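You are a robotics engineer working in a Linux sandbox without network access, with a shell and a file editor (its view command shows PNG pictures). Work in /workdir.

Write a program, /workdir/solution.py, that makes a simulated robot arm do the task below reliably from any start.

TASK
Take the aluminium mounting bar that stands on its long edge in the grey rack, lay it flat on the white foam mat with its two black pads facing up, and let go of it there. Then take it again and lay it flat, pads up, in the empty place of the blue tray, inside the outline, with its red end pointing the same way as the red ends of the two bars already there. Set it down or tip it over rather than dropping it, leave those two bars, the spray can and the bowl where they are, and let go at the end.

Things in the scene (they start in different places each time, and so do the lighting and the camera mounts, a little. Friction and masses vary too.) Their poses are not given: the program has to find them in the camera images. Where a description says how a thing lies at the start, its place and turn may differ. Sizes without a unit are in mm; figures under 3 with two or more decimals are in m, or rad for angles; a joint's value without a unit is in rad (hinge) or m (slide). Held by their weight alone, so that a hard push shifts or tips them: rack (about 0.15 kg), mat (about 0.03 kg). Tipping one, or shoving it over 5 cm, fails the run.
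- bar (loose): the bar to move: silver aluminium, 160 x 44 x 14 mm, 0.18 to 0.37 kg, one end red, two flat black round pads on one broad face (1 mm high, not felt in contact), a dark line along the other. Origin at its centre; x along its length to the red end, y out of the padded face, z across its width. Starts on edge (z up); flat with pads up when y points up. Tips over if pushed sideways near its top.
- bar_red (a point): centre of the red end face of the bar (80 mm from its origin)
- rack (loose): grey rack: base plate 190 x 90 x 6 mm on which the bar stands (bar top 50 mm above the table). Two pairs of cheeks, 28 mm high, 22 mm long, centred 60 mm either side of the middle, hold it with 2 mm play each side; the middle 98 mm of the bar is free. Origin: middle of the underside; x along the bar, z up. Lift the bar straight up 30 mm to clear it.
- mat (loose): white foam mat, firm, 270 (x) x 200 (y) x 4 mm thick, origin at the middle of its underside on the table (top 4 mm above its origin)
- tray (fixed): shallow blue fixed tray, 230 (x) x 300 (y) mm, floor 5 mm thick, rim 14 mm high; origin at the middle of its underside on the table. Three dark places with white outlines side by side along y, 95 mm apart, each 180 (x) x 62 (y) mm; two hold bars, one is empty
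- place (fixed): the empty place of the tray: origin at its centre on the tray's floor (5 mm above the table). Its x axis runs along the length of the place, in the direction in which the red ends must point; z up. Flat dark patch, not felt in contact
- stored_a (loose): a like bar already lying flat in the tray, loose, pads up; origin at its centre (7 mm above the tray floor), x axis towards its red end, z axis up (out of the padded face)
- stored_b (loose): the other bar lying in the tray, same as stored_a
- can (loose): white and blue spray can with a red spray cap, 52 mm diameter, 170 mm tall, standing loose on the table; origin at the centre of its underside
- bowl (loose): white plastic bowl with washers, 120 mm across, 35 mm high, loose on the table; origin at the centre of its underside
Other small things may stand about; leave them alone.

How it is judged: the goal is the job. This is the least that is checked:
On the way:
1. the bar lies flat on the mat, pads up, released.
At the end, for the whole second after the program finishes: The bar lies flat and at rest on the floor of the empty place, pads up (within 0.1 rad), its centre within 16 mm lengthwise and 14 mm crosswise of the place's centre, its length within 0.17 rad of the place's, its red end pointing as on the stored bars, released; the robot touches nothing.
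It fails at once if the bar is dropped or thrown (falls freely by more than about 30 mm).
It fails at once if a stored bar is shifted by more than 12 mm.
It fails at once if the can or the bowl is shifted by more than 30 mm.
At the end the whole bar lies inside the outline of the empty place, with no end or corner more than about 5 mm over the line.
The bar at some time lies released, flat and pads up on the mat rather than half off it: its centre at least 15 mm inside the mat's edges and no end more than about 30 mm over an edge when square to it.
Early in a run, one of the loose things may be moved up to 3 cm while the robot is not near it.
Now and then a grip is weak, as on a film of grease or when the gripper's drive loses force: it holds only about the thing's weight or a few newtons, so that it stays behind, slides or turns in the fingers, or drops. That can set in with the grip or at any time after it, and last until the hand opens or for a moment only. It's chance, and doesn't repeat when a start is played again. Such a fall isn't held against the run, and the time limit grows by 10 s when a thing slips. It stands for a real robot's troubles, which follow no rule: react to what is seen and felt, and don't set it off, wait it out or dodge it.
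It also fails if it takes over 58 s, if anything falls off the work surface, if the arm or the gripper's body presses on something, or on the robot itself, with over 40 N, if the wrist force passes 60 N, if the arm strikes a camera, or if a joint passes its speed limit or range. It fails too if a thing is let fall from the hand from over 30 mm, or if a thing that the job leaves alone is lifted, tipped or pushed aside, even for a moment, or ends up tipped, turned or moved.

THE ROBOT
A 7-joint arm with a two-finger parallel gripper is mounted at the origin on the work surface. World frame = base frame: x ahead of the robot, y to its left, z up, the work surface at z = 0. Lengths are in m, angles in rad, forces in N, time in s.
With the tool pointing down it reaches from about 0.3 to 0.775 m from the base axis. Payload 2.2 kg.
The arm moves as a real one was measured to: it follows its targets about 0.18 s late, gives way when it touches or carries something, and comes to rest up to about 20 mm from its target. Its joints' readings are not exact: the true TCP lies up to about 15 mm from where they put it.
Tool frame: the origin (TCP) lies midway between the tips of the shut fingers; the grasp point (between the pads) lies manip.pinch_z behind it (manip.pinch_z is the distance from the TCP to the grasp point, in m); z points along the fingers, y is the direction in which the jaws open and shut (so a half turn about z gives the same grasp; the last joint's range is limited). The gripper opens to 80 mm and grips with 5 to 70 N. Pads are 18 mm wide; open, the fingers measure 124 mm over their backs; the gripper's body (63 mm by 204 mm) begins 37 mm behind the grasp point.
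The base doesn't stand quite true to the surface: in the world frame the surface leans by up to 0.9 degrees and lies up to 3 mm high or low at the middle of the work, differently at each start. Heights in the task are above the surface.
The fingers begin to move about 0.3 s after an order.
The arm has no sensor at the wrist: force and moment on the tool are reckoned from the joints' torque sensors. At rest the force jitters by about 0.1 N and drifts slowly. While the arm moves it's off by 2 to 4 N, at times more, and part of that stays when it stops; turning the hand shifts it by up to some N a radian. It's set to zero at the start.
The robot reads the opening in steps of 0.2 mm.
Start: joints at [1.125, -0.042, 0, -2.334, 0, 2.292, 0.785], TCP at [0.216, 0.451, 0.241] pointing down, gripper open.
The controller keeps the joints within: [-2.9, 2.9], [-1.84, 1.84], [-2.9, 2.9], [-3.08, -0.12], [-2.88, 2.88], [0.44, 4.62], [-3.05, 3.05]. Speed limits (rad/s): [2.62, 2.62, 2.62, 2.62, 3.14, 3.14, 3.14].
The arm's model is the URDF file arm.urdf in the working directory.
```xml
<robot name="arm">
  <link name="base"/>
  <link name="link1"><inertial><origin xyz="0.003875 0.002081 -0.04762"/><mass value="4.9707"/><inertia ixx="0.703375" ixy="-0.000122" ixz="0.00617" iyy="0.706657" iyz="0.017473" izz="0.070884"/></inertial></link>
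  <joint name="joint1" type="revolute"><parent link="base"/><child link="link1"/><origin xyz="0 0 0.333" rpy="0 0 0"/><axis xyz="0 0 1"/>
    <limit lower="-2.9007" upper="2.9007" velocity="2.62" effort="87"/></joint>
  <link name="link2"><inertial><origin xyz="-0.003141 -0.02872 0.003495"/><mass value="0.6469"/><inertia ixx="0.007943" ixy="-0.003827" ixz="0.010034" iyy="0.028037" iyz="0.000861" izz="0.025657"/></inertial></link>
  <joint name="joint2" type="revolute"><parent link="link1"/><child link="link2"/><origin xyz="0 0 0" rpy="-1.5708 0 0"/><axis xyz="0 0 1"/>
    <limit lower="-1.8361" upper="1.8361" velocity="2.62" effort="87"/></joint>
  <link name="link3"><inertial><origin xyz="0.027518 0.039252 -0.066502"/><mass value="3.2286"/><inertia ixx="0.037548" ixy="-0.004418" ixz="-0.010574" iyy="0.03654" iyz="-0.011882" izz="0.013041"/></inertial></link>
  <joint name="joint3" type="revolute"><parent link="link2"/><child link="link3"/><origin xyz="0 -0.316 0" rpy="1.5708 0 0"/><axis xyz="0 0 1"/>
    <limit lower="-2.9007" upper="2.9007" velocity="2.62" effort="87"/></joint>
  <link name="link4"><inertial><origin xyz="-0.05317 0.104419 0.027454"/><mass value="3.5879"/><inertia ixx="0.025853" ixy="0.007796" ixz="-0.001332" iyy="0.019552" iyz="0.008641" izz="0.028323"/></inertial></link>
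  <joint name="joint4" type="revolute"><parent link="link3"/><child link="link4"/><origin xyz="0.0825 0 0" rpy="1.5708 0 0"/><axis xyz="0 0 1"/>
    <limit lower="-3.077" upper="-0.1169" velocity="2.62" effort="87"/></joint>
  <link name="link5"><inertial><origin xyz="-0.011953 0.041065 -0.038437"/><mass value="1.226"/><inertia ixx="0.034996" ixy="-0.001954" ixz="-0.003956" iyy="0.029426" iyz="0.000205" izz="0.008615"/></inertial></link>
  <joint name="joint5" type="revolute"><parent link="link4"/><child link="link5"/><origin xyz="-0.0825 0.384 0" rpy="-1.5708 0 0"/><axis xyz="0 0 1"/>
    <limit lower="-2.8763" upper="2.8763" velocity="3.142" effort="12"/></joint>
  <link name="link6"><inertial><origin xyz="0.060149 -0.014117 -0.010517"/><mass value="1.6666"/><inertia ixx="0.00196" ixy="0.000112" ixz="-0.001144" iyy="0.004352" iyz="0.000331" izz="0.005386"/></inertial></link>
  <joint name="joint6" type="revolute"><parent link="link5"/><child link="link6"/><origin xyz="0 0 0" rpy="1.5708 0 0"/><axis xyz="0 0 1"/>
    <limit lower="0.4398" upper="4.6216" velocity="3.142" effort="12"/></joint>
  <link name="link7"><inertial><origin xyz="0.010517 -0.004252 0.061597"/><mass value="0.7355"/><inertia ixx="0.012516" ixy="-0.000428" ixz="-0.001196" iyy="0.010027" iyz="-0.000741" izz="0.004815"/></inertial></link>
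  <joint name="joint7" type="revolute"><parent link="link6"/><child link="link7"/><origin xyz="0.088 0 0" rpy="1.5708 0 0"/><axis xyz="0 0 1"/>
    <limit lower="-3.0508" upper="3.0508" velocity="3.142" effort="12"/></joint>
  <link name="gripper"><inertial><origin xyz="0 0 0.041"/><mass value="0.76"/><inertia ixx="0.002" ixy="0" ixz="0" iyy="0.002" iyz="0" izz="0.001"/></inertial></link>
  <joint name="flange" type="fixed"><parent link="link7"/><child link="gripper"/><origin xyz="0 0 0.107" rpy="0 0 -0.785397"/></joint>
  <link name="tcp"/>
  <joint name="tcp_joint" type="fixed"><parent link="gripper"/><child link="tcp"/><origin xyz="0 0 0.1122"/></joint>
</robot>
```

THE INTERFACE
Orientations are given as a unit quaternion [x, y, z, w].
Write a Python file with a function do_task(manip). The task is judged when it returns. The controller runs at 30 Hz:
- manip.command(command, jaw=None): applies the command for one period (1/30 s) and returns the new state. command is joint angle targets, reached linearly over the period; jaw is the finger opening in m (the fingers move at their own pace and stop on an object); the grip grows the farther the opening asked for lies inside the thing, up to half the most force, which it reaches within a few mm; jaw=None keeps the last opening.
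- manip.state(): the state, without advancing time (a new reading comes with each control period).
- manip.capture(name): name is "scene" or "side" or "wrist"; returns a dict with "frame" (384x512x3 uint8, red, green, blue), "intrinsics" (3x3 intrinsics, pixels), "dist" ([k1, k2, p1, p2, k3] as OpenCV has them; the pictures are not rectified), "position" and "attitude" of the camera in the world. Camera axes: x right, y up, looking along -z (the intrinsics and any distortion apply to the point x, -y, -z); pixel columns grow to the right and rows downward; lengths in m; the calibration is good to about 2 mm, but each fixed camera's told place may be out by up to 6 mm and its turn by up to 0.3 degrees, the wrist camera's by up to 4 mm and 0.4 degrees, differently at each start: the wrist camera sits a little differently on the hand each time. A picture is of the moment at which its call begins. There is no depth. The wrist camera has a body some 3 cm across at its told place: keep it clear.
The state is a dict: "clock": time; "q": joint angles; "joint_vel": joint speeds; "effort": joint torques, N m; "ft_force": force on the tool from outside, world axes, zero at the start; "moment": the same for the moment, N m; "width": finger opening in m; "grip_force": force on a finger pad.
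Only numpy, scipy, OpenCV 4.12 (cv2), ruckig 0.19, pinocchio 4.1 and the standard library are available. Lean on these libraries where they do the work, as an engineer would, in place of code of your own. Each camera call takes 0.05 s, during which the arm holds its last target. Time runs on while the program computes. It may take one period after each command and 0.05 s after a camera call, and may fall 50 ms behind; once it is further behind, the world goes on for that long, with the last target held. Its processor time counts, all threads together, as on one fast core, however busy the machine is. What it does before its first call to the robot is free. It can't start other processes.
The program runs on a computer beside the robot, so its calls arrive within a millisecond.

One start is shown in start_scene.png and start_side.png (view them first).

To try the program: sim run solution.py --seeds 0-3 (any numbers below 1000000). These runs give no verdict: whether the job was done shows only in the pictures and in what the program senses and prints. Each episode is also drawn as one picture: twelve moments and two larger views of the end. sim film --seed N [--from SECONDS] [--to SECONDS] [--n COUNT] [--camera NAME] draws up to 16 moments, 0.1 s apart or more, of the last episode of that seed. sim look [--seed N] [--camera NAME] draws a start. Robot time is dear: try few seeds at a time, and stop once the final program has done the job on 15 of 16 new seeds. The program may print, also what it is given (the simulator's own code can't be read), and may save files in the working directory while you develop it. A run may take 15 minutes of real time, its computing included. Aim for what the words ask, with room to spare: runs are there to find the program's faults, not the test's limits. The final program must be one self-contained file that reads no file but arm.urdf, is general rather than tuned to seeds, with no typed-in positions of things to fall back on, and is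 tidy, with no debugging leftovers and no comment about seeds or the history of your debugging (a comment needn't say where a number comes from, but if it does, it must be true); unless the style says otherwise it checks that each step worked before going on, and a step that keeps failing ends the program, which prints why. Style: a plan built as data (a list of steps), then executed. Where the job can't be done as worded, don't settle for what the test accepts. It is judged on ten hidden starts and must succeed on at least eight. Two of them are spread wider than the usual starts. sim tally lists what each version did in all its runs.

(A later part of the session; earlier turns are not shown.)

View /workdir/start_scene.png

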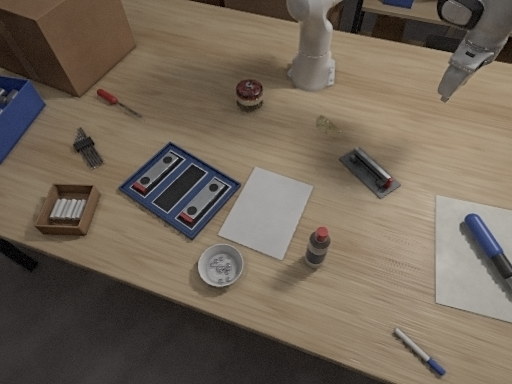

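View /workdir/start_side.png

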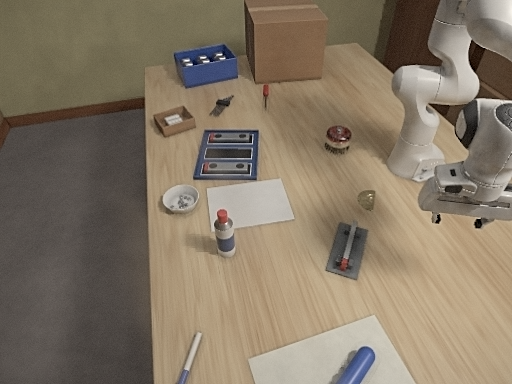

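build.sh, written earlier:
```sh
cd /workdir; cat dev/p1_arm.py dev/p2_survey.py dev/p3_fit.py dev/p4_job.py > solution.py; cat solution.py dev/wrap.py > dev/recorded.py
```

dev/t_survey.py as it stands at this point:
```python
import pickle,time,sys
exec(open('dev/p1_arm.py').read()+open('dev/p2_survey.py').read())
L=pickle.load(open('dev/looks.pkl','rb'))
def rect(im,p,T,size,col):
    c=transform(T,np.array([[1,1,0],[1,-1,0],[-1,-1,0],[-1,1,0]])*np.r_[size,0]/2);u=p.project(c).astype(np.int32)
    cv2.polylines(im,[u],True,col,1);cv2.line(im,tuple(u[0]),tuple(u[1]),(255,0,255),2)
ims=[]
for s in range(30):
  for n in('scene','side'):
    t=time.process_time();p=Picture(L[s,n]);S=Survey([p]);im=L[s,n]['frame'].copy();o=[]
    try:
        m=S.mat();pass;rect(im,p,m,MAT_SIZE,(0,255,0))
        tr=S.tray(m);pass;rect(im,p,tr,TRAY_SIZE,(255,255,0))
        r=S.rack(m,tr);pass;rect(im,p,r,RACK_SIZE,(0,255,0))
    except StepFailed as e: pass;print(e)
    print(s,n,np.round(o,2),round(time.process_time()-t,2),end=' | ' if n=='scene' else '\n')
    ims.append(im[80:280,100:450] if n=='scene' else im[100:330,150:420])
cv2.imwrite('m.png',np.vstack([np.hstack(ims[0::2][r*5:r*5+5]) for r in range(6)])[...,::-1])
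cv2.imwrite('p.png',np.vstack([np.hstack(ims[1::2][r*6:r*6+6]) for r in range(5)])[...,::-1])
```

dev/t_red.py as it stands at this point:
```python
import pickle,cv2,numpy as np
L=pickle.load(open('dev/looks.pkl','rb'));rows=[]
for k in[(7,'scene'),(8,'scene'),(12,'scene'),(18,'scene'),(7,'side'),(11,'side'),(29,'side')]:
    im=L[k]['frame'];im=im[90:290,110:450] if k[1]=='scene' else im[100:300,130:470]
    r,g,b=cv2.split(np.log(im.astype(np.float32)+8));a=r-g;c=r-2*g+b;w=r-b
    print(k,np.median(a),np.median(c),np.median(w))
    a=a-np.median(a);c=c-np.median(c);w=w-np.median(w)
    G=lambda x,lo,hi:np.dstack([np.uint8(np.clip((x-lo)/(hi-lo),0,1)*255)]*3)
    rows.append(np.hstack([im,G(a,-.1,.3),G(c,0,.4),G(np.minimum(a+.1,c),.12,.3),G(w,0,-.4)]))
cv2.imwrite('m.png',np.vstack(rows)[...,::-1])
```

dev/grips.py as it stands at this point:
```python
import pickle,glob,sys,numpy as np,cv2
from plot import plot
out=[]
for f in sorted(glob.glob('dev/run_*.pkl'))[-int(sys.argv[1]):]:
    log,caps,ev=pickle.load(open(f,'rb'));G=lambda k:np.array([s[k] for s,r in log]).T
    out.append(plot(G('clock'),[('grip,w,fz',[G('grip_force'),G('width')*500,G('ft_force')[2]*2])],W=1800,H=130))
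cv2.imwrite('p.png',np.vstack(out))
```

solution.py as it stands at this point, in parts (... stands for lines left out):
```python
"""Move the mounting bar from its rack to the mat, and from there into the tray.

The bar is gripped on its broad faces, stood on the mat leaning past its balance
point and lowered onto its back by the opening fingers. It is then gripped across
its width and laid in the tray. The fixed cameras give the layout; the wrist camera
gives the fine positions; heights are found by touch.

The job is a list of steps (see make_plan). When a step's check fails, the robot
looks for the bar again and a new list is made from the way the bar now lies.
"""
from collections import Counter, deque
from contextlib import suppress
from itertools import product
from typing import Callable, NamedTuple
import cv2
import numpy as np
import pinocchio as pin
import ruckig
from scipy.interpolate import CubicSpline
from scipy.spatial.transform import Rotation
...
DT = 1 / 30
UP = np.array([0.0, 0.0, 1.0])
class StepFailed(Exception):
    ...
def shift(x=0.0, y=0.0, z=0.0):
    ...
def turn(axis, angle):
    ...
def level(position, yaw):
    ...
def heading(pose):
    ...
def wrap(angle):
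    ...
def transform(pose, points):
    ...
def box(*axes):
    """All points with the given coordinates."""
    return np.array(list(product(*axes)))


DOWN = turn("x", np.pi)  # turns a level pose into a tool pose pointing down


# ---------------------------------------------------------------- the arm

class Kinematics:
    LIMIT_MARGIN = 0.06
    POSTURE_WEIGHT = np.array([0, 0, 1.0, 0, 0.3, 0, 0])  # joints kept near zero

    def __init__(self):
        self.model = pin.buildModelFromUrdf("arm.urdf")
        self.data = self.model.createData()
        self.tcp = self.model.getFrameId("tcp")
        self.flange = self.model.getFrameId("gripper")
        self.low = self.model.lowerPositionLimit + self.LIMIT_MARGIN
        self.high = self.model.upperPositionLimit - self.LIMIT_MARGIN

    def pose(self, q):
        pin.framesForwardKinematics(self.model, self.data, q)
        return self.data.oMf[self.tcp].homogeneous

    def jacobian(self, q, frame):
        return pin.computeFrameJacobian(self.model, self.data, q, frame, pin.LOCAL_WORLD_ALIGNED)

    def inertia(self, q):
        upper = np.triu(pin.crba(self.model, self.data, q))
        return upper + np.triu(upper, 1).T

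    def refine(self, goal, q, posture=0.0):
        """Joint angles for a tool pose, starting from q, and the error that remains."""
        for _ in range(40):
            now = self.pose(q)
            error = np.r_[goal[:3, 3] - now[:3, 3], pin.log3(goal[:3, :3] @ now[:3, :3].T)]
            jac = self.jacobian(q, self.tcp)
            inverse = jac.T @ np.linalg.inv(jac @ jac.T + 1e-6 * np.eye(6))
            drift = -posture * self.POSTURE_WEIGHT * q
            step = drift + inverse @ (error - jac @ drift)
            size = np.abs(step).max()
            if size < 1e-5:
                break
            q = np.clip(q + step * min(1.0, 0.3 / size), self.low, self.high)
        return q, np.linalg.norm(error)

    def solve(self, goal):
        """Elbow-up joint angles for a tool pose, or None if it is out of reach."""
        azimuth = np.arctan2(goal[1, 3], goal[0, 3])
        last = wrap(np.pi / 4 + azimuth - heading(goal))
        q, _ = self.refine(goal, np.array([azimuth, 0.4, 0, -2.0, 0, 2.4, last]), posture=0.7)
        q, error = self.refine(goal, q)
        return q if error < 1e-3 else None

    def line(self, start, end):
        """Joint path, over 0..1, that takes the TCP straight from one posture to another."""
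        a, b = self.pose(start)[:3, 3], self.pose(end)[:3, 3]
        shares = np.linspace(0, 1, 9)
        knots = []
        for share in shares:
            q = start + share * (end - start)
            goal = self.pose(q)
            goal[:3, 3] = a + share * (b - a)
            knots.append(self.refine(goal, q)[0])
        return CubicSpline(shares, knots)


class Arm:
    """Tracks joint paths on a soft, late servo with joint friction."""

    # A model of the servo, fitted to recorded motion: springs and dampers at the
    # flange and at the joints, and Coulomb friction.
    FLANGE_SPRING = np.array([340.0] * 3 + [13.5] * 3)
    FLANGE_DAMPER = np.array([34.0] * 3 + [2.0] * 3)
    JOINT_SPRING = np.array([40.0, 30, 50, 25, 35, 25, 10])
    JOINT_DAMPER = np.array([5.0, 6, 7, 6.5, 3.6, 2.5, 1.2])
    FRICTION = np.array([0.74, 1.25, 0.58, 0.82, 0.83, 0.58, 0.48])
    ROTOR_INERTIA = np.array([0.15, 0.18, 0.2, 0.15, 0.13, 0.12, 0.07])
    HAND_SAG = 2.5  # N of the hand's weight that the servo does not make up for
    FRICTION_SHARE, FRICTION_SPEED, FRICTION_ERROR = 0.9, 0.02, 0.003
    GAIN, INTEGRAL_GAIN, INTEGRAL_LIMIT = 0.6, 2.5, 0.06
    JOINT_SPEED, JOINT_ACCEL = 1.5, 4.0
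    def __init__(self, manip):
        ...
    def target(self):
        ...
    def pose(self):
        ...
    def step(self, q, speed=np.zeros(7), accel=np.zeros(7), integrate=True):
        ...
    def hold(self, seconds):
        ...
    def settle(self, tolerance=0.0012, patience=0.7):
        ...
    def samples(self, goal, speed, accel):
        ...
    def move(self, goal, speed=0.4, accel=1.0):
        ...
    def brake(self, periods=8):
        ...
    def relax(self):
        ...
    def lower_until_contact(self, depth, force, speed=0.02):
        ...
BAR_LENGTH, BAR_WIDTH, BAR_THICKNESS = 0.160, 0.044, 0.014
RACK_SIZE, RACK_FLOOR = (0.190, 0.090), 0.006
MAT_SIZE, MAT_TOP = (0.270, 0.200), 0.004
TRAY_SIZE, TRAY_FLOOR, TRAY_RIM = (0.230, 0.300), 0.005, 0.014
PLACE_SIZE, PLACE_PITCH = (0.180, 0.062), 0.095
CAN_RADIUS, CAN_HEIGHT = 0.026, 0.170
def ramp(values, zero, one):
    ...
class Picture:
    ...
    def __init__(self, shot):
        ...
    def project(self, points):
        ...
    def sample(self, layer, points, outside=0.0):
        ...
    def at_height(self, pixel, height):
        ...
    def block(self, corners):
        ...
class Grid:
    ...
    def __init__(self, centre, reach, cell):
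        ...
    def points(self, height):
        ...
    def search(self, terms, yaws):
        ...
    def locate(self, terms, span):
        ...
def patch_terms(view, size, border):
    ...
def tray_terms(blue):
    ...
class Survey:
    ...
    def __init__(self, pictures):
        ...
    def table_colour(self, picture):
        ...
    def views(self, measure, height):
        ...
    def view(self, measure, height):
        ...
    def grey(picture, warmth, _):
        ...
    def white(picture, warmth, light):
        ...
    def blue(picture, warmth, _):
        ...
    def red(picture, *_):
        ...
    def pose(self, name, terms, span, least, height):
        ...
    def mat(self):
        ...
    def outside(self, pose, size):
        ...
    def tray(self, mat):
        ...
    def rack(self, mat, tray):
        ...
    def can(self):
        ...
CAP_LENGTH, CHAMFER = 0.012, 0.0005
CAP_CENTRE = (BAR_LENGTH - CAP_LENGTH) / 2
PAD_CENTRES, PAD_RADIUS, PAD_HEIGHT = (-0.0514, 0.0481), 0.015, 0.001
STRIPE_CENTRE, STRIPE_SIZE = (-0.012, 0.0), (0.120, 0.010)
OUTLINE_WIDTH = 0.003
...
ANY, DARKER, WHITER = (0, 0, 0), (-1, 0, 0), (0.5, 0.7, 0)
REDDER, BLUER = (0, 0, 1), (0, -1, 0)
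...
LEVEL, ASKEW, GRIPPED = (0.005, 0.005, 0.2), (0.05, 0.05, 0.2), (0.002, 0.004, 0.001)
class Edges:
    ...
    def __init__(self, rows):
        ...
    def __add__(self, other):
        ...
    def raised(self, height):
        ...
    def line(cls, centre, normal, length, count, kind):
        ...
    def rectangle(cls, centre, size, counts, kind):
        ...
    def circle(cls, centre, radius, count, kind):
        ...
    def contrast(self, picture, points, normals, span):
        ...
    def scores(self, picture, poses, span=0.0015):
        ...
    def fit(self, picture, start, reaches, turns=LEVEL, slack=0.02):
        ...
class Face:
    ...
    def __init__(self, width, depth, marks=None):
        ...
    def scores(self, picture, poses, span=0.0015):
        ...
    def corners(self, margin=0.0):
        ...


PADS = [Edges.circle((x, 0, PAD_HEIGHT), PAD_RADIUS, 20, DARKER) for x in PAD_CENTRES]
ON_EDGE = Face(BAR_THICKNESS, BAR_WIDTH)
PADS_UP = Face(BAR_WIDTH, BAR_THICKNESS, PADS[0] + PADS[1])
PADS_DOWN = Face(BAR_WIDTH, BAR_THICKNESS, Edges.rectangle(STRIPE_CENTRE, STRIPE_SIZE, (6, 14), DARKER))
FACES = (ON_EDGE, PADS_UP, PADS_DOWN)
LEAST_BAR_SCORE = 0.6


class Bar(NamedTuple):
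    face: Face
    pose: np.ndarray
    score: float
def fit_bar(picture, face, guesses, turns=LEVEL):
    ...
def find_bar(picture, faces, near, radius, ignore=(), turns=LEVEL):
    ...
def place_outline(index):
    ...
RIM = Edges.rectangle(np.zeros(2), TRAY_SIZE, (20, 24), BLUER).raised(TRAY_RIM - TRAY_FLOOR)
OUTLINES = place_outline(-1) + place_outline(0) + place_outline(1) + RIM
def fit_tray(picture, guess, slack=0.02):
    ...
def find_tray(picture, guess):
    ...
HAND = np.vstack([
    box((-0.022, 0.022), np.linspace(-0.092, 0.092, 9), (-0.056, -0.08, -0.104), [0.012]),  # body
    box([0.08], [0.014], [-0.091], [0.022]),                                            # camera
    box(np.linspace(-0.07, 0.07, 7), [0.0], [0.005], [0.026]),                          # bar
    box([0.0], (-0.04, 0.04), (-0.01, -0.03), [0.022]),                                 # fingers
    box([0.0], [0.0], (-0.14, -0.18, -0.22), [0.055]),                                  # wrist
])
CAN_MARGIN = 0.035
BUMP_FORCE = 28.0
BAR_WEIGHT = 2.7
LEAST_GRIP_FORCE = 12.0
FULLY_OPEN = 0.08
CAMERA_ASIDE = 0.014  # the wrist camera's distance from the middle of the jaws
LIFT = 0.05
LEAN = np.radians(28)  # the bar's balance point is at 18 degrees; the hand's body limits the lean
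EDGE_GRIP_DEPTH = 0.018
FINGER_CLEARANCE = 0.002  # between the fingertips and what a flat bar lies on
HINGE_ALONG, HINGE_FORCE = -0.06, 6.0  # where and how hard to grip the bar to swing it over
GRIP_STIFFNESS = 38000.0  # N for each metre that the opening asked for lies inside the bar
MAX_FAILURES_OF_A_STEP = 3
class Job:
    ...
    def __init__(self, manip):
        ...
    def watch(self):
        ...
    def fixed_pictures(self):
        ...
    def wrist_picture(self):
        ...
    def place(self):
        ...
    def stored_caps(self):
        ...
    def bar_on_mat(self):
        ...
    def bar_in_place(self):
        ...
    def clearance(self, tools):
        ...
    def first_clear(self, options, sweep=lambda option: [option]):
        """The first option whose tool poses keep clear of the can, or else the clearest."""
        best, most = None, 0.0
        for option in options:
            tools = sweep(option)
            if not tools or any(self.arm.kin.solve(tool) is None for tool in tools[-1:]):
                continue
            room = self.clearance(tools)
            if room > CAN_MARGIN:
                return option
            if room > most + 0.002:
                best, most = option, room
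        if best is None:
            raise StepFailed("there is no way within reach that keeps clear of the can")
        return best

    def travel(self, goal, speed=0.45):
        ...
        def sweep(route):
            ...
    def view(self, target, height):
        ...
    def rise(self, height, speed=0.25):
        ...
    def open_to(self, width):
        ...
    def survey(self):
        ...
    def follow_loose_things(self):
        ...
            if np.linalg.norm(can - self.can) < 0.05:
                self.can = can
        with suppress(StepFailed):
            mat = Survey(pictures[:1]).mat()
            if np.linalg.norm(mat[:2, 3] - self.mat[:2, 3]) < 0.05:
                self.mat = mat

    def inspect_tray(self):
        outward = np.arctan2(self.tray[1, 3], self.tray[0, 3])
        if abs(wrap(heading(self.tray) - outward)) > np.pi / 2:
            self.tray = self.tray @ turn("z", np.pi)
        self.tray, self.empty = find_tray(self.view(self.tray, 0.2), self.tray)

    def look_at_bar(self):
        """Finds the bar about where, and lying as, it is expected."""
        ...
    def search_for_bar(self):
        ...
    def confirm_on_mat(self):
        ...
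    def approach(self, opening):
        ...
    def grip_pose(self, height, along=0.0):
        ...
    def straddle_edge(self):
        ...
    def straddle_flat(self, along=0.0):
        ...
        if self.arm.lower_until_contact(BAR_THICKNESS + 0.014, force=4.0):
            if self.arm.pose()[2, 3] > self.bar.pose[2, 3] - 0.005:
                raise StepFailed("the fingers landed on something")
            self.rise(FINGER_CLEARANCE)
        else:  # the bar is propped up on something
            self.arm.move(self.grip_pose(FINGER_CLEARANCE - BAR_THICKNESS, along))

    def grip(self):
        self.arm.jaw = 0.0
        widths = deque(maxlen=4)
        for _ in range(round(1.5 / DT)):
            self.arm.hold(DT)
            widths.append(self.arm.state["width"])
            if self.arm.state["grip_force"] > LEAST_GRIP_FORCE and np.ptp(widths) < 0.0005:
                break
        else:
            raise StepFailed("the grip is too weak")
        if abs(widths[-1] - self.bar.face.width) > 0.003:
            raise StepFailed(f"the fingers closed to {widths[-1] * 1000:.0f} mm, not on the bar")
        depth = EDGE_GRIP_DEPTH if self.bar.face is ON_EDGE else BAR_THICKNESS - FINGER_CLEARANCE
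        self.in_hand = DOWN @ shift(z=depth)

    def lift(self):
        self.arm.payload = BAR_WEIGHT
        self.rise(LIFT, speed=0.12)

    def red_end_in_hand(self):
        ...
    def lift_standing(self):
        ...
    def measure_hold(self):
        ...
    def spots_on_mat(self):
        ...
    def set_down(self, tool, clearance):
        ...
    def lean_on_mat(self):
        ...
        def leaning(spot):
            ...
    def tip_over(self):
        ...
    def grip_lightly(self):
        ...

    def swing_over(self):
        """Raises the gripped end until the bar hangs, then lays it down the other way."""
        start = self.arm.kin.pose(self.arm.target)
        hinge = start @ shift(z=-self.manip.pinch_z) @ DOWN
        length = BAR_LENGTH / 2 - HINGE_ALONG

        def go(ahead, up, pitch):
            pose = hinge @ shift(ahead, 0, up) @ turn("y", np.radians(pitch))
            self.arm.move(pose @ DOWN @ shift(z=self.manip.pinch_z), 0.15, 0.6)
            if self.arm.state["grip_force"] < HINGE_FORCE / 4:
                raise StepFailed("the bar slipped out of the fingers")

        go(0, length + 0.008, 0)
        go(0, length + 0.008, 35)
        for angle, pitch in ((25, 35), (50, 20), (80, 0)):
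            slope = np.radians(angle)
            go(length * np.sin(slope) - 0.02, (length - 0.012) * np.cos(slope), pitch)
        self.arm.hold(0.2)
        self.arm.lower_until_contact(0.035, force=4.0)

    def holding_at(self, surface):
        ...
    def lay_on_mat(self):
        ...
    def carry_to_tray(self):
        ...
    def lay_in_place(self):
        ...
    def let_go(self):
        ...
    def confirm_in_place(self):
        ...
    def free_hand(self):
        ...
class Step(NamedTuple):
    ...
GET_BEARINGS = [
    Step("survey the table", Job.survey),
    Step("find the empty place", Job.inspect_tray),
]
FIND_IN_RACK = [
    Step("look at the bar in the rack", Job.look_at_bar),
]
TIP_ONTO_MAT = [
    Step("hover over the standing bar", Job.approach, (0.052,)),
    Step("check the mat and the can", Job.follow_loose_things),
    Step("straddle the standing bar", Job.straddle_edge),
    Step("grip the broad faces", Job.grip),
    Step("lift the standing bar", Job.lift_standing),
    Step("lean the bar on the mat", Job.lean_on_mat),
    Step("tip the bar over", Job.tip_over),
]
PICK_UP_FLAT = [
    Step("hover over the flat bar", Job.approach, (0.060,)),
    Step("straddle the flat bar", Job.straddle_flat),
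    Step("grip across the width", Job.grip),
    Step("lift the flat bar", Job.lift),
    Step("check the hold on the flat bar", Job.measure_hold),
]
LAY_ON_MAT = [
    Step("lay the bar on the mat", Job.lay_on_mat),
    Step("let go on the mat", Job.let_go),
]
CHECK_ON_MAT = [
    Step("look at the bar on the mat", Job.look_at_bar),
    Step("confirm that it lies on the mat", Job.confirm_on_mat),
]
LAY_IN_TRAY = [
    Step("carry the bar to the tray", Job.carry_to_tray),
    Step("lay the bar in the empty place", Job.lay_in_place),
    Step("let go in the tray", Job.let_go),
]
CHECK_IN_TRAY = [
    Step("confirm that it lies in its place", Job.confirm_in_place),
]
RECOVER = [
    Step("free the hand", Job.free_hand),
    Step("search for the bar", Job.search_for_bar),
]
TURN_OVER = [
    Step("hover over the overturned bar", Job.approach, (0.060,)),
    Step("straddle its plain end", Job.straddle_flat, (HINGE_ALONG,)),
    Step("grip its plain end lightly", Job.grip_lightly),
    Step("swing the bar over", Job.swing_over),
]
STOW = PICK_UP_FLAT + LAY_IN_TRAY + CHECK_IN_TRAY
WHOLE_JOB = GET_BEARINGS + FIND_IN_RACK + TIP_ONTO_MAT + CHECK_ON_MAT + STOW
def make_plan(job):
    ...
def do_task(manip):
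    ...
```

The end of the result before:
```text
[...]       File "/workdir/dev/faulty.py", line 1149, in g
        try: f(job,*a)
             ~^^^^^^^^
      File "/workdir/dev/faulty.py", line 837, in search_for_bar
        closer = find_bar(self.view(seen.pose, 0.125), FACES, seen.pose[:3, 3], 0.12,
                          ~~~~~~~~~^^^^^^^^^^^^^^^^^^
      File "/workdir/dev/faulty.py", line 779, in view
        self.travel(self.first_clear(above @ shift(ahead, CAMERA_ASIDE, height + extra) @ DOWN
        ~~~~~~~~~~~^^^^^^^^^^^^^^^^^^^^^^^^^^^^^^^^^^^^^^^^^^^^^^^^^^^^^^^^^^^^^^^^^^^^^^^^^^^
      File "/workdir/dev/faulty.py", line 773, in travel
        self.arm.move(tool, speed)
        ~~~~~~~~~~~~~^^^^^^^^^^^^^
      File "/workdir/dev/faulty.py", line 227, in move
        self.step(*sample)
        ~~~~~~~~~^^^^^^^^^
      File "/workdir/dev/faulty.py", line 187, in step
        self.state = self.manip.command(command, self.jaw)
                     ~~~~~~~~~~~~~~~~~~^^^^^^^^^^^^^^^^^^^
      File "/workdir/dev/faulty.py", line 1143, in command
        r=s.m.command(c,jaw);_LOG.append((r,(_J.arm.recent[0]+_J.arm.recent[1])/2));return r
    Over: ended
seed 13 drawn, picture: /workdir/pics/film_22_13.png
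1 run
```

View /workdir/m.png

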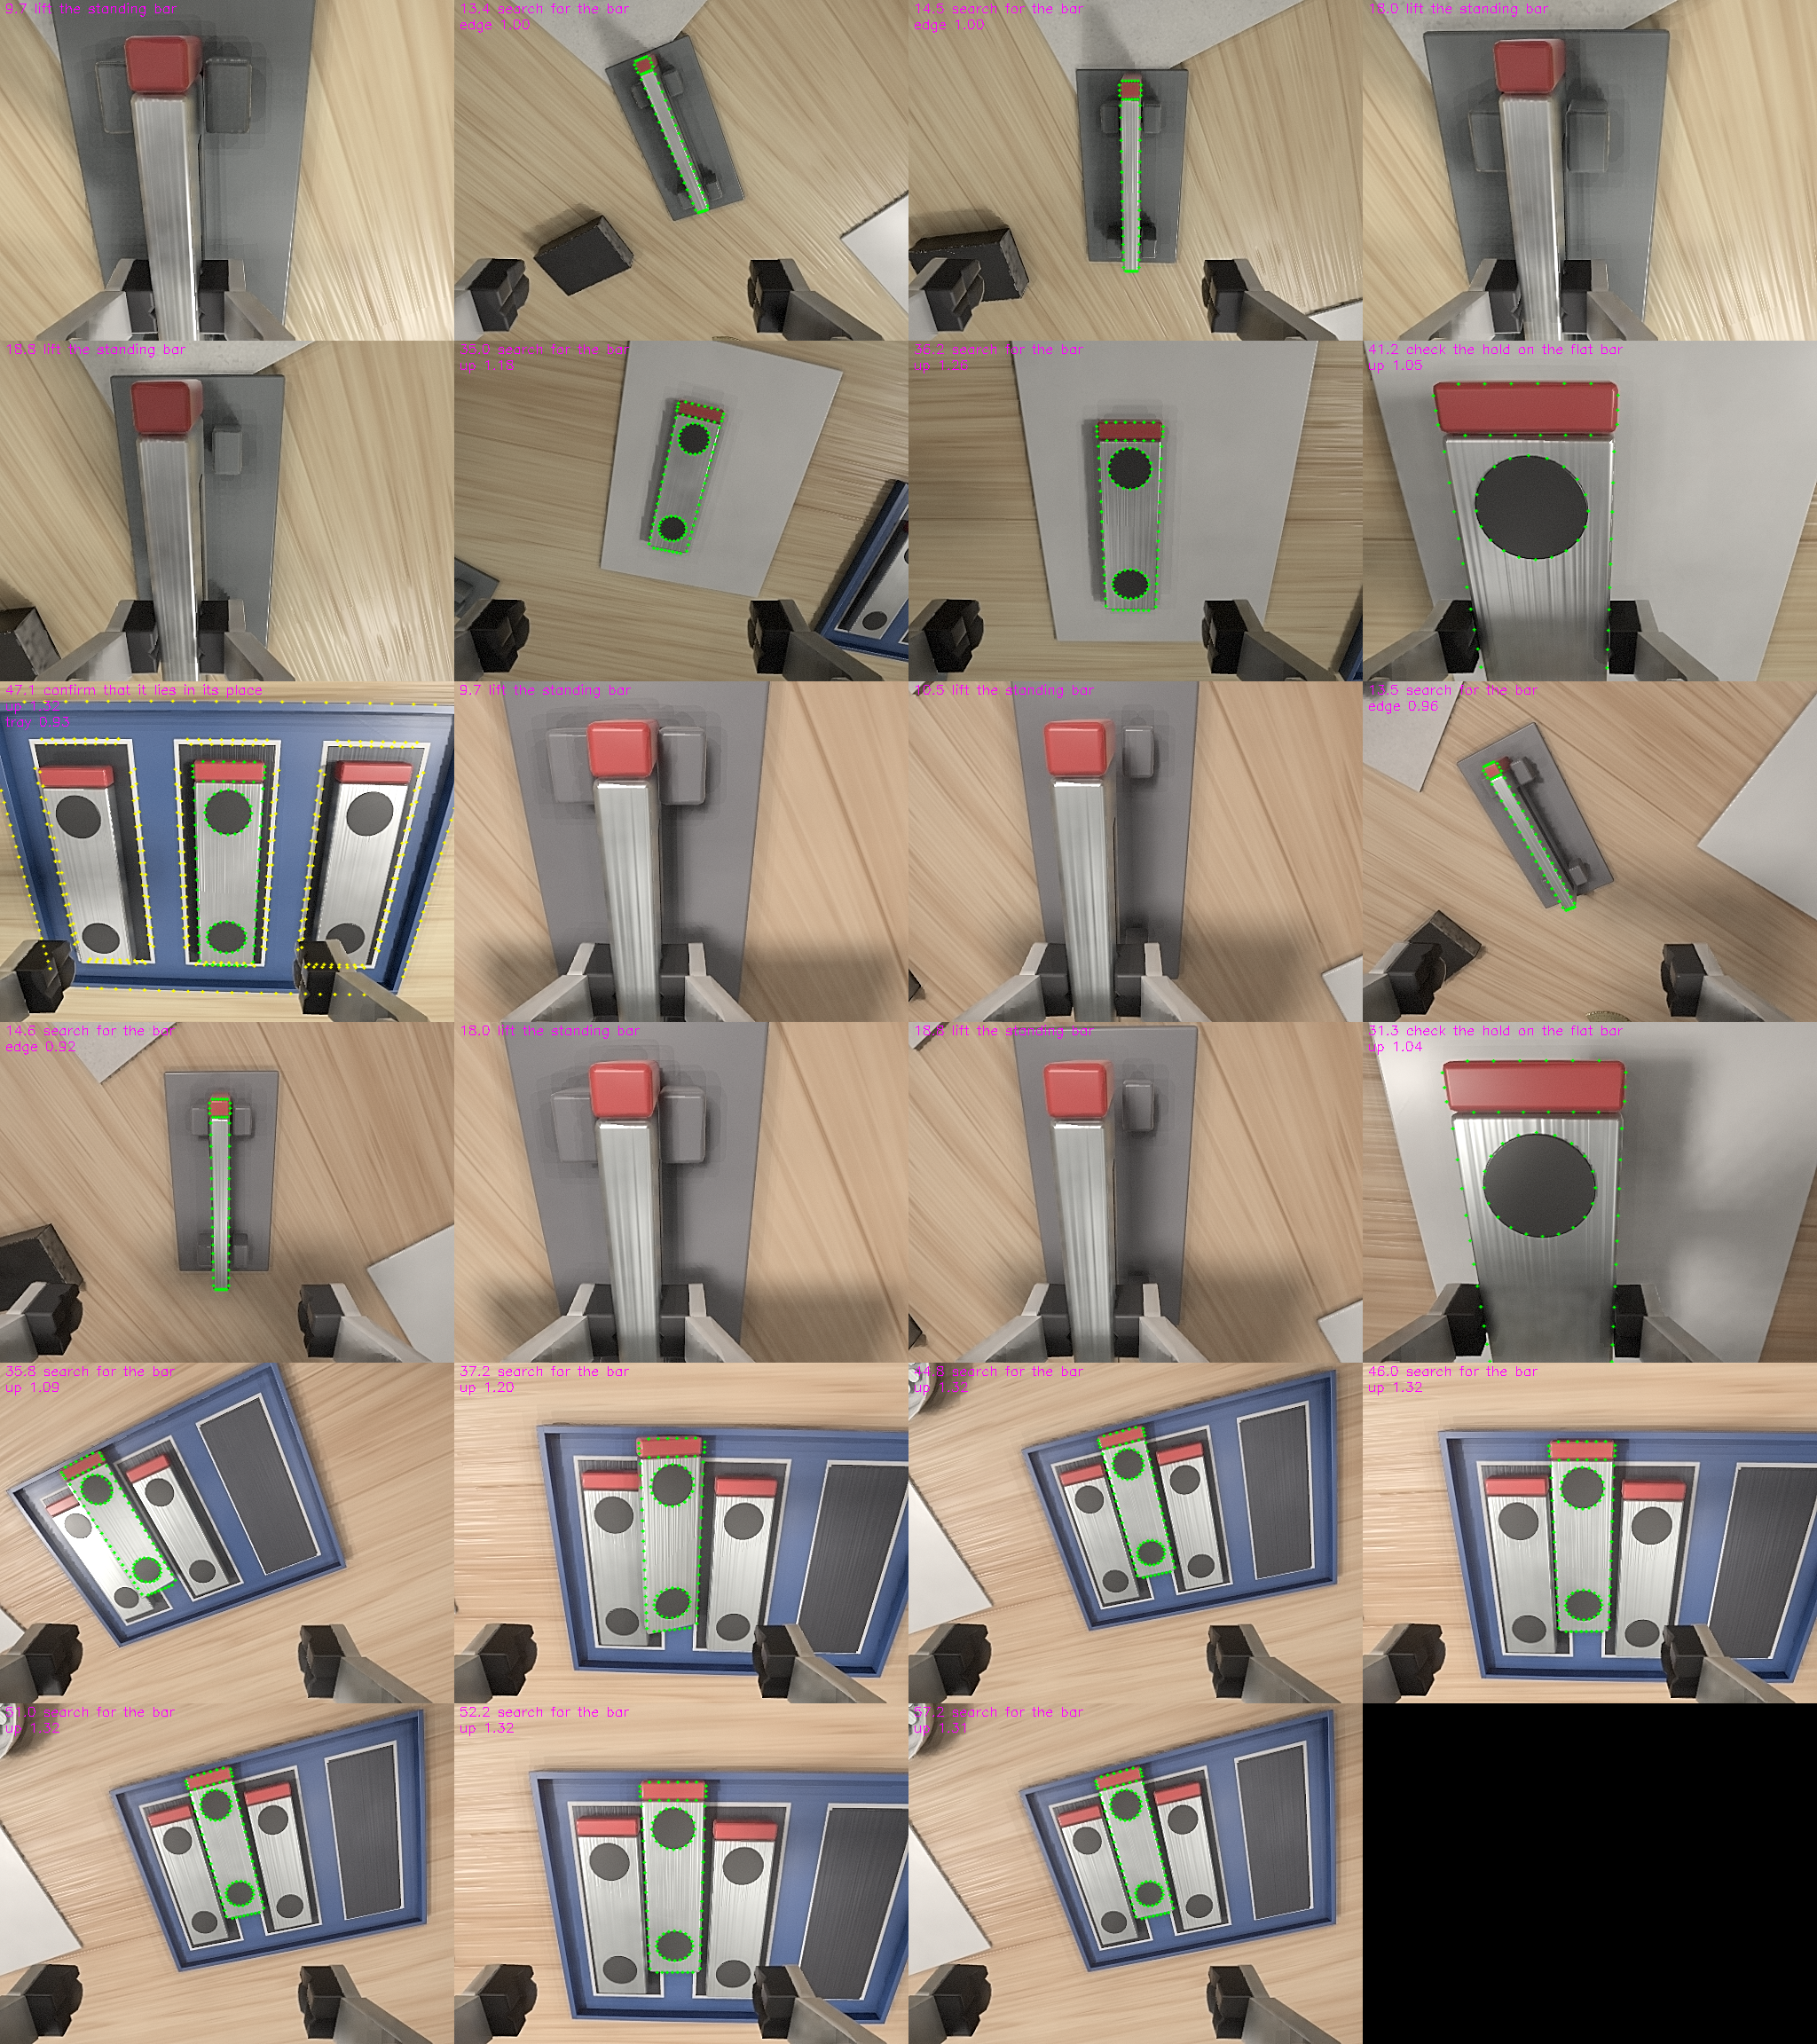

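```bash
cd /workdir; python3 - <<'E'
s=open('dev/p4_job.py').read()
a=s.index("    def grip(self):");b=s.index("        depth = EDGE_GRIP_DEPTH if")
s=s[:a]+'''    def grip(self):
        self.arm.jaw = 0.0
        widths = deque(maxlen=4)
        for _ in range(round(1.5 / DT)):
            self.arm.hold(DT)
            widths.append(self.arm.state["width"])
            firm = self.arm.state["grip_force"] > LEAST_GRIP_FORCE
            if firm and np.ptp(widths) < 0.0005:
                break
        if abs(widths[-1] - self.bar.face.width) > 0.003:
            raise StepFailed(f"the fingers closed to {widths[-1] * 1000:.0f} mm, not on the bar")
        if not firm:
            raise StepFailed("the grip is too weak")
'''+s[b:]
s=s.replace("if not tools or any(self.arm.kin.solve(tool) is None for tool in tools[-1:]):","if not tools or self.arm.kin.solve(tools[-1]) is None:")
s=s.replace('''"""The first option whose tool poses keep clear of the can, or else the clearest."""''','''"""The first reachable option that keeps clear of the can, or else the clearest.

        sweep gives the tool poses that an option takes the hand through.
        """''')
s=s.replace('''        def go(ahead, up, pitch):''','''        def go(ahead, up, pitch):''').replace('''        go(0, length + 0.008, 35)
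''','''        go(0, length + 0.008, 35)  # the hinge's friction carries the free end past the vertical
''')
s=s.replace('''    def inspect_tray(self):
''','''    def inspect_tray(self):
        """Looks at the tray from above, with the wrist turned the more comfortable way."""
''')
open('dev/p4_job.py','w').write(s)
s=open('dev/p3_fit.py').read()
s=s.replace("LEAST_BAR_SCORE = 0.6","LEAST_BAR_SCORE = 0.7")
open('dev/p3_fit.py','w').write(s)
s=open('dev/p1_arm.py').read()
s=s.replace("# A model of the servo, fitted to recorded motion: springs and dampers at the\n    # flange and at the joints, and Coulomb friction.","# A model of the servo that matches recorded motion: springs and dampers at the\n    # flange and at the joints, and Coulomb friction.")
s=s.replace("The job is a list of steps (see make_plan). When","The job is a list of steps (WHOLE_JOB). When")
open('dev/p1_arm.py','w').write(s)
E
sh dev/build.sh; cat > dev/t4.py <<'E'
import pickle,glob
exec(open('solution.py').read())
L=pickle.load(open('dev/looks.pkl','rb'))
for n in('scene','side'):
    o=[]
    for s in range(30):
        S=Survey([Picture(L[s,n])]);o.append((cv2.blur(S.view(S.red,.158),(7,7))*(S.grid.xy[...,0]>.65)*(S.grid.xy[...,1]>0)*(S.grid.xy[...,1]<.42)).max())
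    print(n,np.sort(o).round(2)[:8])
for f in sorted(glob.glob('dev/run_*.pkl')):
    S=Survey([Picture(c) for c in pickle.load(open(f,'rb'))[1][:2]]);p=np.prod([cv2.blur(v,(7,7)) for v in S.views(S.red,.158)],0)
    print(p.max().round(2),(p*(np.linalg.norm(S.grid.xy-S.can(),axis=-1)>.06)).max().round(2),end=' | ')
E
python3 dev/t4.py; echo; awk 'length>100{print FILENAME":"FNR": "length}' solution.py; sed -n '235,2000p' solution.py | grep -n "" | sed -n '1,330p'
```

```text
scene [0.67 0.67 0.67 0.68 0.68 0.7  0.72 0.72]
side [0.52 0.56 0.56 0.6  0.67 0.67 0.67 0.68]
0.49 0.11 | 0.5 0.04 | 0.51 0.1 | 0.52 0.1 | 0.62 0.03 | 0.64 0.08 | 0.65 0.07 | 0.61 0.07 | 0.42 0.03 | 0.41 0.08 | 0.4 0.06 | 0.44 0.16 | 0.44 0.16 | 0.61 0.1 | 0.61 0.1 | 0.61 0.1 | 0.34 0.09 | 0.6 0.24 | 
solution.py:491: 102
solution.py:568: 104
solution.py:607: 105
solution.py:807: 102
solution.py:926: 102
1:    def relax(self):
2:        """Takes the present posture as the target, so that the arm stops pushing."""
3:        self.recent.extend([np.array(self.state["q"])] * 3)
4:        self.speed = np.zeros(7)
5:
6:    def lower_until_contact(self, depth, force, speed=0.02):
7:        """Goes straight down by at most depth; True if the tool was held up on the way."""
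8:        free = np.median(self.forces, 0)[2]
9:        goal = shift(z=-depth) @ self.kin.pose(self.target)
10:        for sample in self.samples(goal, speed, 0.25):
11:            self.step(*sample, integrate=False)
12:            lag = self.pose()[2, 3] - self.kin.pose(self.recent[0])[2, 3]
13:            pushing = min(self.forces[-1][2], self.forces[-2][2]) - free
14:            if pushing > force and lag > 0.001 or pushing > 2 * force:
15:                self.relax()
16:                return True
17:        return False
18:
19:
20:# ---------------------------------------------------------------- pictures
21:
22:BAR_LENGTH, BAR_WIDTH, BAR_THICKNESS = 0.160, 0.044, 0.014
23:RACK_SIZE, RACK_FLOOR = (0.190, 0.090), 0.006
24:MAT_SIZE, MAT_TOP = (0.270, 0.200), 0.004
25:TRAY_SIZE, TRAY_FLOOR, TRAY_RIM = (0.230, 0.300), 0.005, 0.014
26:PLACE_SIZE, PLACE_PITCH = (0.180, 0.062), 0.095
27:CAN_RADIUS, CAN_HEIGHT = 0.026, 0.170
28:
29:
30:def ramp(values, zero, one):
31:    return np.clip((values - zero) / (one - zero), 0, 1)
32:
33:
34:class Picture:
35:    """A calibrated picture, with colour measures that depend little on brightness."""
36:
37:    def __init__(self, shot):
38:        self.matrix = np.asarray(shot["intrinsics"], float)
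39:        self.dist = np.asarray(shot["dist"], float)
40:        self.pose = shift(*shot["position"])  # camera axes as OpenCV has them
41:        self.pose[:3, :3] = Rotation.from_quat(shot["attitude"]).as_matrix() @ np.diag([1, -1, -1])
42:        red, green, blue = cv2.split(np.log(shot["frame"].astype(np.float32) + 8))
43:        self.light = (red + green + blue) / 3
44:        self.warmth = red - blue
45:        self.red = ramp(np.minimum(red - green, red - 2 * green + blue + 0.06), 0.13, 0.30)
46:        # All shades of blue count alike, so that shadows in the tray make no colour edge.
47:        self.layers = cv2.merge([self.light, np.maximum(self.warmth, -0.25), red - green])
48:        self.clear = np.ones_like(red)  # zero where something is known to block the view
49:
50:    def project(self, points):
51:        local = (points - self.pose[:3, 3]) @ self.pose[:3, :3]
52:        depth = np.maximum(local[..., 2], 1e-3)
53:        x, y = local[..., 0] / depth, local[..., 1] / depth
54:        k1, k2, p1, p2, k3 = self.dist
55:        r2 = np.minimum(x * x + y * y, 2.0)
56:        gain = 1 + r2 * (k1 + r2 * (k2 + r2 * k3))
57:        u = x * gain + 2 * p1 * x * y + p2 * (r2 + 2 * x * x)
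58:        v = y * gain + 2 * p2 * x * y + p1 * (r2 + 2 * y * y)
59:        return np.stack([u, v], -1) * self.matrix.diagonal()[:2] + self.matrix[:2, 2]
60:
61:    def sample(self, layer, points, outside=0.0):
62:        """A layer's values where an array (rows x columns x 3) of world points appears."""
63:        pixels = self.project(points).astype(np.float32)
64:        return cv2.remap(layer, pixels, None, cv2.INTER_LINEAR, borderValue=outside)
65:
66:    def at_height(self, pixel, height):
67:        """The point at a height that is seen in a pixel."""
68:        plain = cv2.undistortPoints(np.float64([[pixel]]), self.matrix, self.dist).ravel()
69:        ray = self.pose[:3, :3] @ (*plain, 1)
70:        return self.pose[:3, 3] + ray * (height - self.pose[2, 3]) / ray[2]
71:
72:    def block(self, corners):
73:        """Marks the part of the picture that a convex body covers."""
74:        pixels = np.clip(self.project(corners), -2000, 2000).astype(np.int32)
75:        cv2.fillConvexPoly(self.clear, cv2.convexHull(pixels), 0)
76:
77:
78:class Grid:
79:    """A square top view; its rows run along world y and its columns along world x."""
80:
81:    def __init__(self, centre, reach, cell):
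82:        self.cell = cell
83:        self.half = round(reach / cell)
84:        axis = np.arange(-self.half, self.half + 1) * cell
85:        self.xy = np.stack(np.meshgrid(centre[0] + axis, centre[1] + axis), -1)
86:
87:    def points(self, height):
88:        return np.dstack([self.xy, np.full(self.xy.shape[:2], height)])
89:
90:    def search(self, terms, yaws):
91:        """Best (score, xy, yaw) of a pattern of boxes.
92:
93:        Each term is (top view, box centre, box size, weight); it adds the weighted
94:        mean of the view over that box, which is given in the pattern's own frame.
95:        """
96:        size = (2 * self.half + 1,) * 2
97:        best = (-np.inf, None, None)
98:        for yaw in yaws:
99:            spin = cv2.getRotationMatrix2D((self.half, self.half), np.degrees(yaw), 1.0)
100:            turned = {id(view): view for view, *_ in terms}
101:            turned = {key: cv2.warpAffine(view, spin, size) for key, view in turned.items()}
102:            total = np.zeros(size, np.float32)
103:            for view, centre, box, weight in terms:
104:                cells = tuple(2 * int(side / self.cell / 2) + 1 for side in box)
105:                mean = cv2.blur(turned[id(view)], cells, borderType=cv2.BORDER_CONSTANT)
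106:                offset = np.c_[np.eye(2), -np.round(np.divide(centre, self.cell))]
107:                total += weight * cv2.warpAffine(mean, offset, size, flags=cv2.INTER_NEAREST)
108:            _, score, _, at = cv2.minMaxLoc(total)
109:            if score > best[0]:
110:                cell = cv2.invertAffineTransform(spin) @ (*at, 1)
111:                best = (score, self.xy[0, 0] + cell * self.cell, yaw)
112:        return best
113:
114:    def locate(self, terms, span):
115:        """Searches all turns within a span, coarsely and then finely."""
116:        _, _, yaw = self.search(terms, np.radians(np.arange(0, span, 10)))
117:        return self.search(terms, yaw + np.radians(np.arange(-6, 7, 2)))
118:
119:
120:def patch_terms(view, size, border):
121:    """Terms for the mean of a view inside a rectangle less its mean just outside."""
122:    outer = np.add(size, 2 * border)
123:    share = np.prod(outer) / (np.prod(outer) - np.prod(size))
124:    return [(view, (0, 0), size, share), (view, (0, 0), outer, -share)]
125:
126:
127:def tray_terms(blue):
128:    """Terms for a blue tray with three places in it that are not blue."""
129:    places = [(blue, (0, k * PLACE_PITCH), PLACE_SIZE, -0.3) for k in (-1, 0, 1)]
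130:    return [(blue, (0, 0), TRAY_SIZE, 2.0)] + places
131:
132:
133:class Survey:
134:    """Finds the larger things in the pictures of the fixed cameras."""
135:
136:    def __init__(self, pictures):
137:        self.pictures = pictures
138:        self.grid = Grid((0.45, 0.0), 0.65, 0.005)  # covers the arm's reach
139:        self.table = [self.table_colour(picture) for picture in pictures]
140:
141:    def table_colour(self, picture):
142:        points = self.grid.points(0.0)[70:-70:2, 70:-70:2]
143:        return [np.nanmedian(picture.sample(layer, points, np.nan))
144:                for layer in (picture.warmth, picture.light)]
145:
146:    def views(self, measure, height):
147:        points = self.grid.points(height)
148:        return [picture.sample(measure(picture, *table).astype(np.float32), points)
149:                for picture, table in zip(self.pictures, self.table)]
150:
151:    def view(self, measure, height):
152:        return np.mean(self.views(measure, height), 0)
153:
154:    @staticmethod
155:    def grey(picture, warmth, _):
156:        return ramp(picture.warmth - warmth, -0.10, -0.22)
157:
158:    @staticmethod
159:    def white(picture, warmth, light):
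160:        return Survey.grey(picture, warmth, light) * ramp(picture.light - light, -0.4, -0.1)
161:
162:    @staticmethod
163:    def blue(picture, warmth, _):
164:        return ramp(picture.warmth - warmth, -0.40, -0.62)
165:
166:    @staticmethod
167:    def red(picture, *_):
168:        return picture.red
169:
170:    def pose(self, name, terms, span, least, height):
171:        score, xy, yaw = self.grid.locate(terms, span)
172:        if score < least:
173:            raise StepFailed(f"the {name} is not to be seen")
174:        return level((*xy, height), yaw)
175:
176:    def mat(self):
177:        terms = patch_terms(self.view(self.white, MAT_TOP), MAT_SIZE, 0.02)
178:        return self.pose("mat", terms, 180, 0.35, MAT_TOP)
179:
180:    def outside(self, pose, size):
181:        local = transform(np.linalg.inv(pose), self.grid.points(0.0))[..., :2]
182:        return np.float32((np.abs(local) > np.divide(size, 2)).any(-1))
183:
184:    def tray(self, mat):
185:        """The tray; which way its x axis points is left open."""
186:        grey = self.view(self.grey, TRAY_FLOOR) * self.outside(mat, MAT_SIZE)
187:        terms = patch_terms(grey, TRAY_SIZE, 0.02) + tray_terms(self.view(self.blue, TRAY_FLOOR))
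188:        return self.pose("tray", terms, 180, 0.5, TRAY_FLOOR)
189:
190:    def rack(self, mat, tray):
191:        """The rack, with x towards the red end of the bar in it."""
192:        free = self.outside(mat, MAT_SIZE) * self.outside(tray, TRAY_SIZE)
193:        terms = patch_terms(self.view(self.grey, RACK_FLOOR) * free, RACK_SIZE, 0.02)
194:        red = ramp(cv2.blur(self.view(self.red, 0.035) * free, (7, 7)), 0, 0.15)
195:        terms.append((red, (0.07, 0), (0.015, 0.015), 0.4))
196:        return self.pose("rack with the bar", terms, 360, 0.5, RACK_FLOOR)
197:
198:    def can(self):
199:        """Where all pictures agree on a red cap at the can's height."""
200:        caps = [cv2.blur(view, (7, 7)) for view in self.views(self.red, CAN_HEIGHT - 0.012)]
201:        _, score, _, (column, row) = cv2.minMaxLoc(np.prod(caps, 0))
202:        if score < 0.01:
203:            raise StepFailed("the can is not to be seen")
204:        return self.grid.xy[row, column]
205:
206:
207:# ---------------------------------------------------------------- close looks
208:
209:# The marks on the bar and the tray, as measured in wrist pictures.
210:CAP_LENGTH, CHAMFER = 0.012, 0.0005
211:CAP_CENTRE = (BAR_LENGTH - CAP_LENGTH) / 2
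212:PAD_CENTRES, PAD_RADIUS, PAD_HEIGHT = (-0.0514, 0.0481), 0.015, 0.001
213:STRIPE_CENTRE, STRIPE_SIZE = (-0.012, 0.0), (0.120, 0.010)
214:OUTLINE_WIDTH = 0.003
215:
216:# How the inside of an edge differs from its outside in (light, warmth, redness).
217:ANY, DARKER, WHITER = (0, 0, 0), (-1, 0, 0), (0.5, 0.7, 0)
218:REDDER, BLUER = (0, 0, 1), (0, -1, 0)
219:
220:# How freely a fit may turn a thing about its x, y and z axes.
221:LEVEL, ASKEW, GRIPPED = (0.005, 0.005, 0.2), (0.05, 0.05, 0.2), (0.002, 0.004, 0.001)
222:
223:
224:class Edges:
225:    """Points on a thing's edges, each with its outward normal and kind of contrast."""
226:
227:    def __init__(self, rows):
228:        self.rows = np.asarray(rows, float)
229:        self.points, self.normals, self.kinds = np.split(self.rows, 3, axis=1)
230:
231:    def __add__(self, other):
232:        return Edges(np.vstack([self.rows, other.rows]))
233:
234:    def raised(self, height):
235:        return Edges(np.c_[self.points + height * UP, self.normals, self.kinds])
236:
237:    @classmethod
238:    def line(cls, centre, normal, length, count, kind):
239:        along = np.array([-normal[1], normal[0]]) * length
240:        return cls([(*(centre + share * along), 0, *normal, 0, *kind)
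241:                    for share in (np.arange(count) + 0.5) / count - 0.5])
242:
243:    @classmethod
244:    def rectangle(cls, centre, size, counts, kind):
245:        sides = [cls.line(centre + sign * np.eye(2)[axis] * size[axis] / 2, sign * np.eye(2)[axis],
246:                          0.85 * size[1 - axis], counts[axis], kind).rows
247:                 for axis in (0, 1) for sign in (-1, 1)]
248:        return cls(np.vstack(sides))
249:
250:    @classmethod
251:    def circle(cls, centre, radius, count, kind):
252:        angles = np.arange(count) * 2 * np.pi / count
253:        normals = np.c_[np.cos(angles), np.sin(angles), np.zeros(count)]
254:        return cls(np.c_[centre + radius * normals, normals, np.tile(kind, (count, 1))])
255:
256:    def contrast(self, picture, points, normals, span):
257:        """Contrast across the edge at world points (rows x edge points x 3), and their visibility."""
258:        inside, outside = points - span * normals, points + span * normals
259:        change = picture.sample(picture.layers, inside) - picture.sample(picture.layers, outside)
260:        contrast = np.where(self.kinds.any(1), (change * self.kinds).sum(-1),
261:                            np.hypot(change[..., 0], 1.5 * change[..., 1]))
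262:        seen = picture.sample(picture.clear, inside) * picture.sample(picture.clear, outside) > 0.99
263:        return np.maximum(contrast, 0) * seen, seen
264:
265:    def scores(self, picture, poses, span=0.0015):
266:        """For each pose, the share of the edge points in view that the picture bears out."""
267:        poses = np.reshape(poses, (-1, 4, 4))
268:        spins = poses[:, :3, :3].transpose(0, 2, 1)
269:        contrast, seen = self.contrast(picture, self.points @ spins + poses[:, None, :3, 3],
270:                                       self.normals @ spins, span)
271:        return ramp(contrast, 0.04, 0.2).sum(1) / np.maximum(seen.sum(1), 0.3 * len(self.points))
272:
273:    def fit(self, picture, start, reaches, turns=LEVEL, slack=0.02):
274:        """Pulls a pose onto the picture's edges, looking less far in each round.
275:
276:        slack (m) and turns (rad, about x, y and z) say how far start is to be trusted.
277:        """
278:        spread = np.array([slack, slack, slack, *turns])
279:        pixel = np.linalg.norm(start[:3, 3] - picture.pose[:3, 3]) / picture.matrix[0, 0]
280:        twist = np.zeros(6)
281:        for reach in reaches:
282:            pose = start @ pin.exp6(twist).homogeneous
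283:            points, normals = transform(pose, self.points), self.normals @ pose[:3, :3].T
284:            offsets = np.linspace(-reach, reach, 2 * int(reach / pixel * 2) + 1)
285:            contrast, _ = self.contrast(picture, points + offsets[:, None, None] * normals,
286:                                        normals, 1.3 * pixel)
287:            best = np.argmax(contrast * np.exp(-(offsets[:, None] / reach) ** 2), 0)
288:            strength = ramp(contrast[best, np.arange(len(best))], 0.04, 0.2)
289:            # A motion of a point looks like a slide along its normal, measured across
290:            # the plane through the camera and the edge.
291:            across = np.cross(points - picture.pose[:3, 3], np.cross(normals, pose[:3, 2]))
292:            across = (across / (across * normals).sum(1, keepdims=True)) @ pose[:3, :3]
293:            slope = np.c_[across, np.cross(self.points, across)] / pixel
294:            wanted = offsets[best] / pixel
295:            step, weight = np.zeros(6), strength
296:            for _ in range(6):
297:                normal = slope.T * weight @ slope + np.diag(spread ** -2.0)
298:                step = np.linalg.solve(normal, slope.T @ (weight * wanted) - twist / spread ** 2)
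299:                weight = strength / (1 + ((wanted - slope @ step) * pixel / (0.4 * reach)) ** 2)
300:            twist = twist + step
301:        return start @ pin.exp6(twist).homogeneous
302:
303:
304:class Face:
305:    """The uppermost face of the bar: origin at its centre, x to the red end, z up."""
306:
307:    def __init__(self, width, depth, marks=None):
308:        self.width, self.depth, self.marks = width, depth, marks
309:        body, side = BAR_LENGTH - CAP_LENGTH, width / 2 - CHAMFER
310:        self.cap = Edges.rectangle(np.array([CAP_CENTRE, 0]), (CAP_LENGTH, width), (6, 3), REDDER)
311:        self.sides = (Edges.line((-CAP_LENGTH / 2, side), (0, 1), body, 18, ANY)
312:                      + Edges.line((-CAP_LENGTH / 2, -side), (0, -1), body, 18, ANY))
313:        self.end = Edges.line((-BAR_LENGTH / 2, 0), (-1, 0), 0.8 * width, 8, ANY)
314:        self.edges = self.cap + self.sides + self.end
315:        if marks:
316:            self.edges += marks
317:
318:    def scores(self, picture, poses, span=0.0015):
319:        """Up to 1 for the outline; the marks count for or against, and glare may hide half."""
320:        parts = ((self.cap, 0.4), (self.sides, 0.4), (self.end, 0.2))
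321:        total = sum(share * part.scores(picture, poses, span) for part, share in parts)
322:        if self.marks:
323:            total += 0.5 * (self.marks.scores(picture, poses, span) - 0.35)
324:        return total
325:
326:    def corners(self, margin=0.0):
327:        x, y = BAR_LENGTH / 2 + margin, self.width / 2 + margin
328:        return box((-x, x), (-y, y), (0, -self.depth))
329:
330:
```

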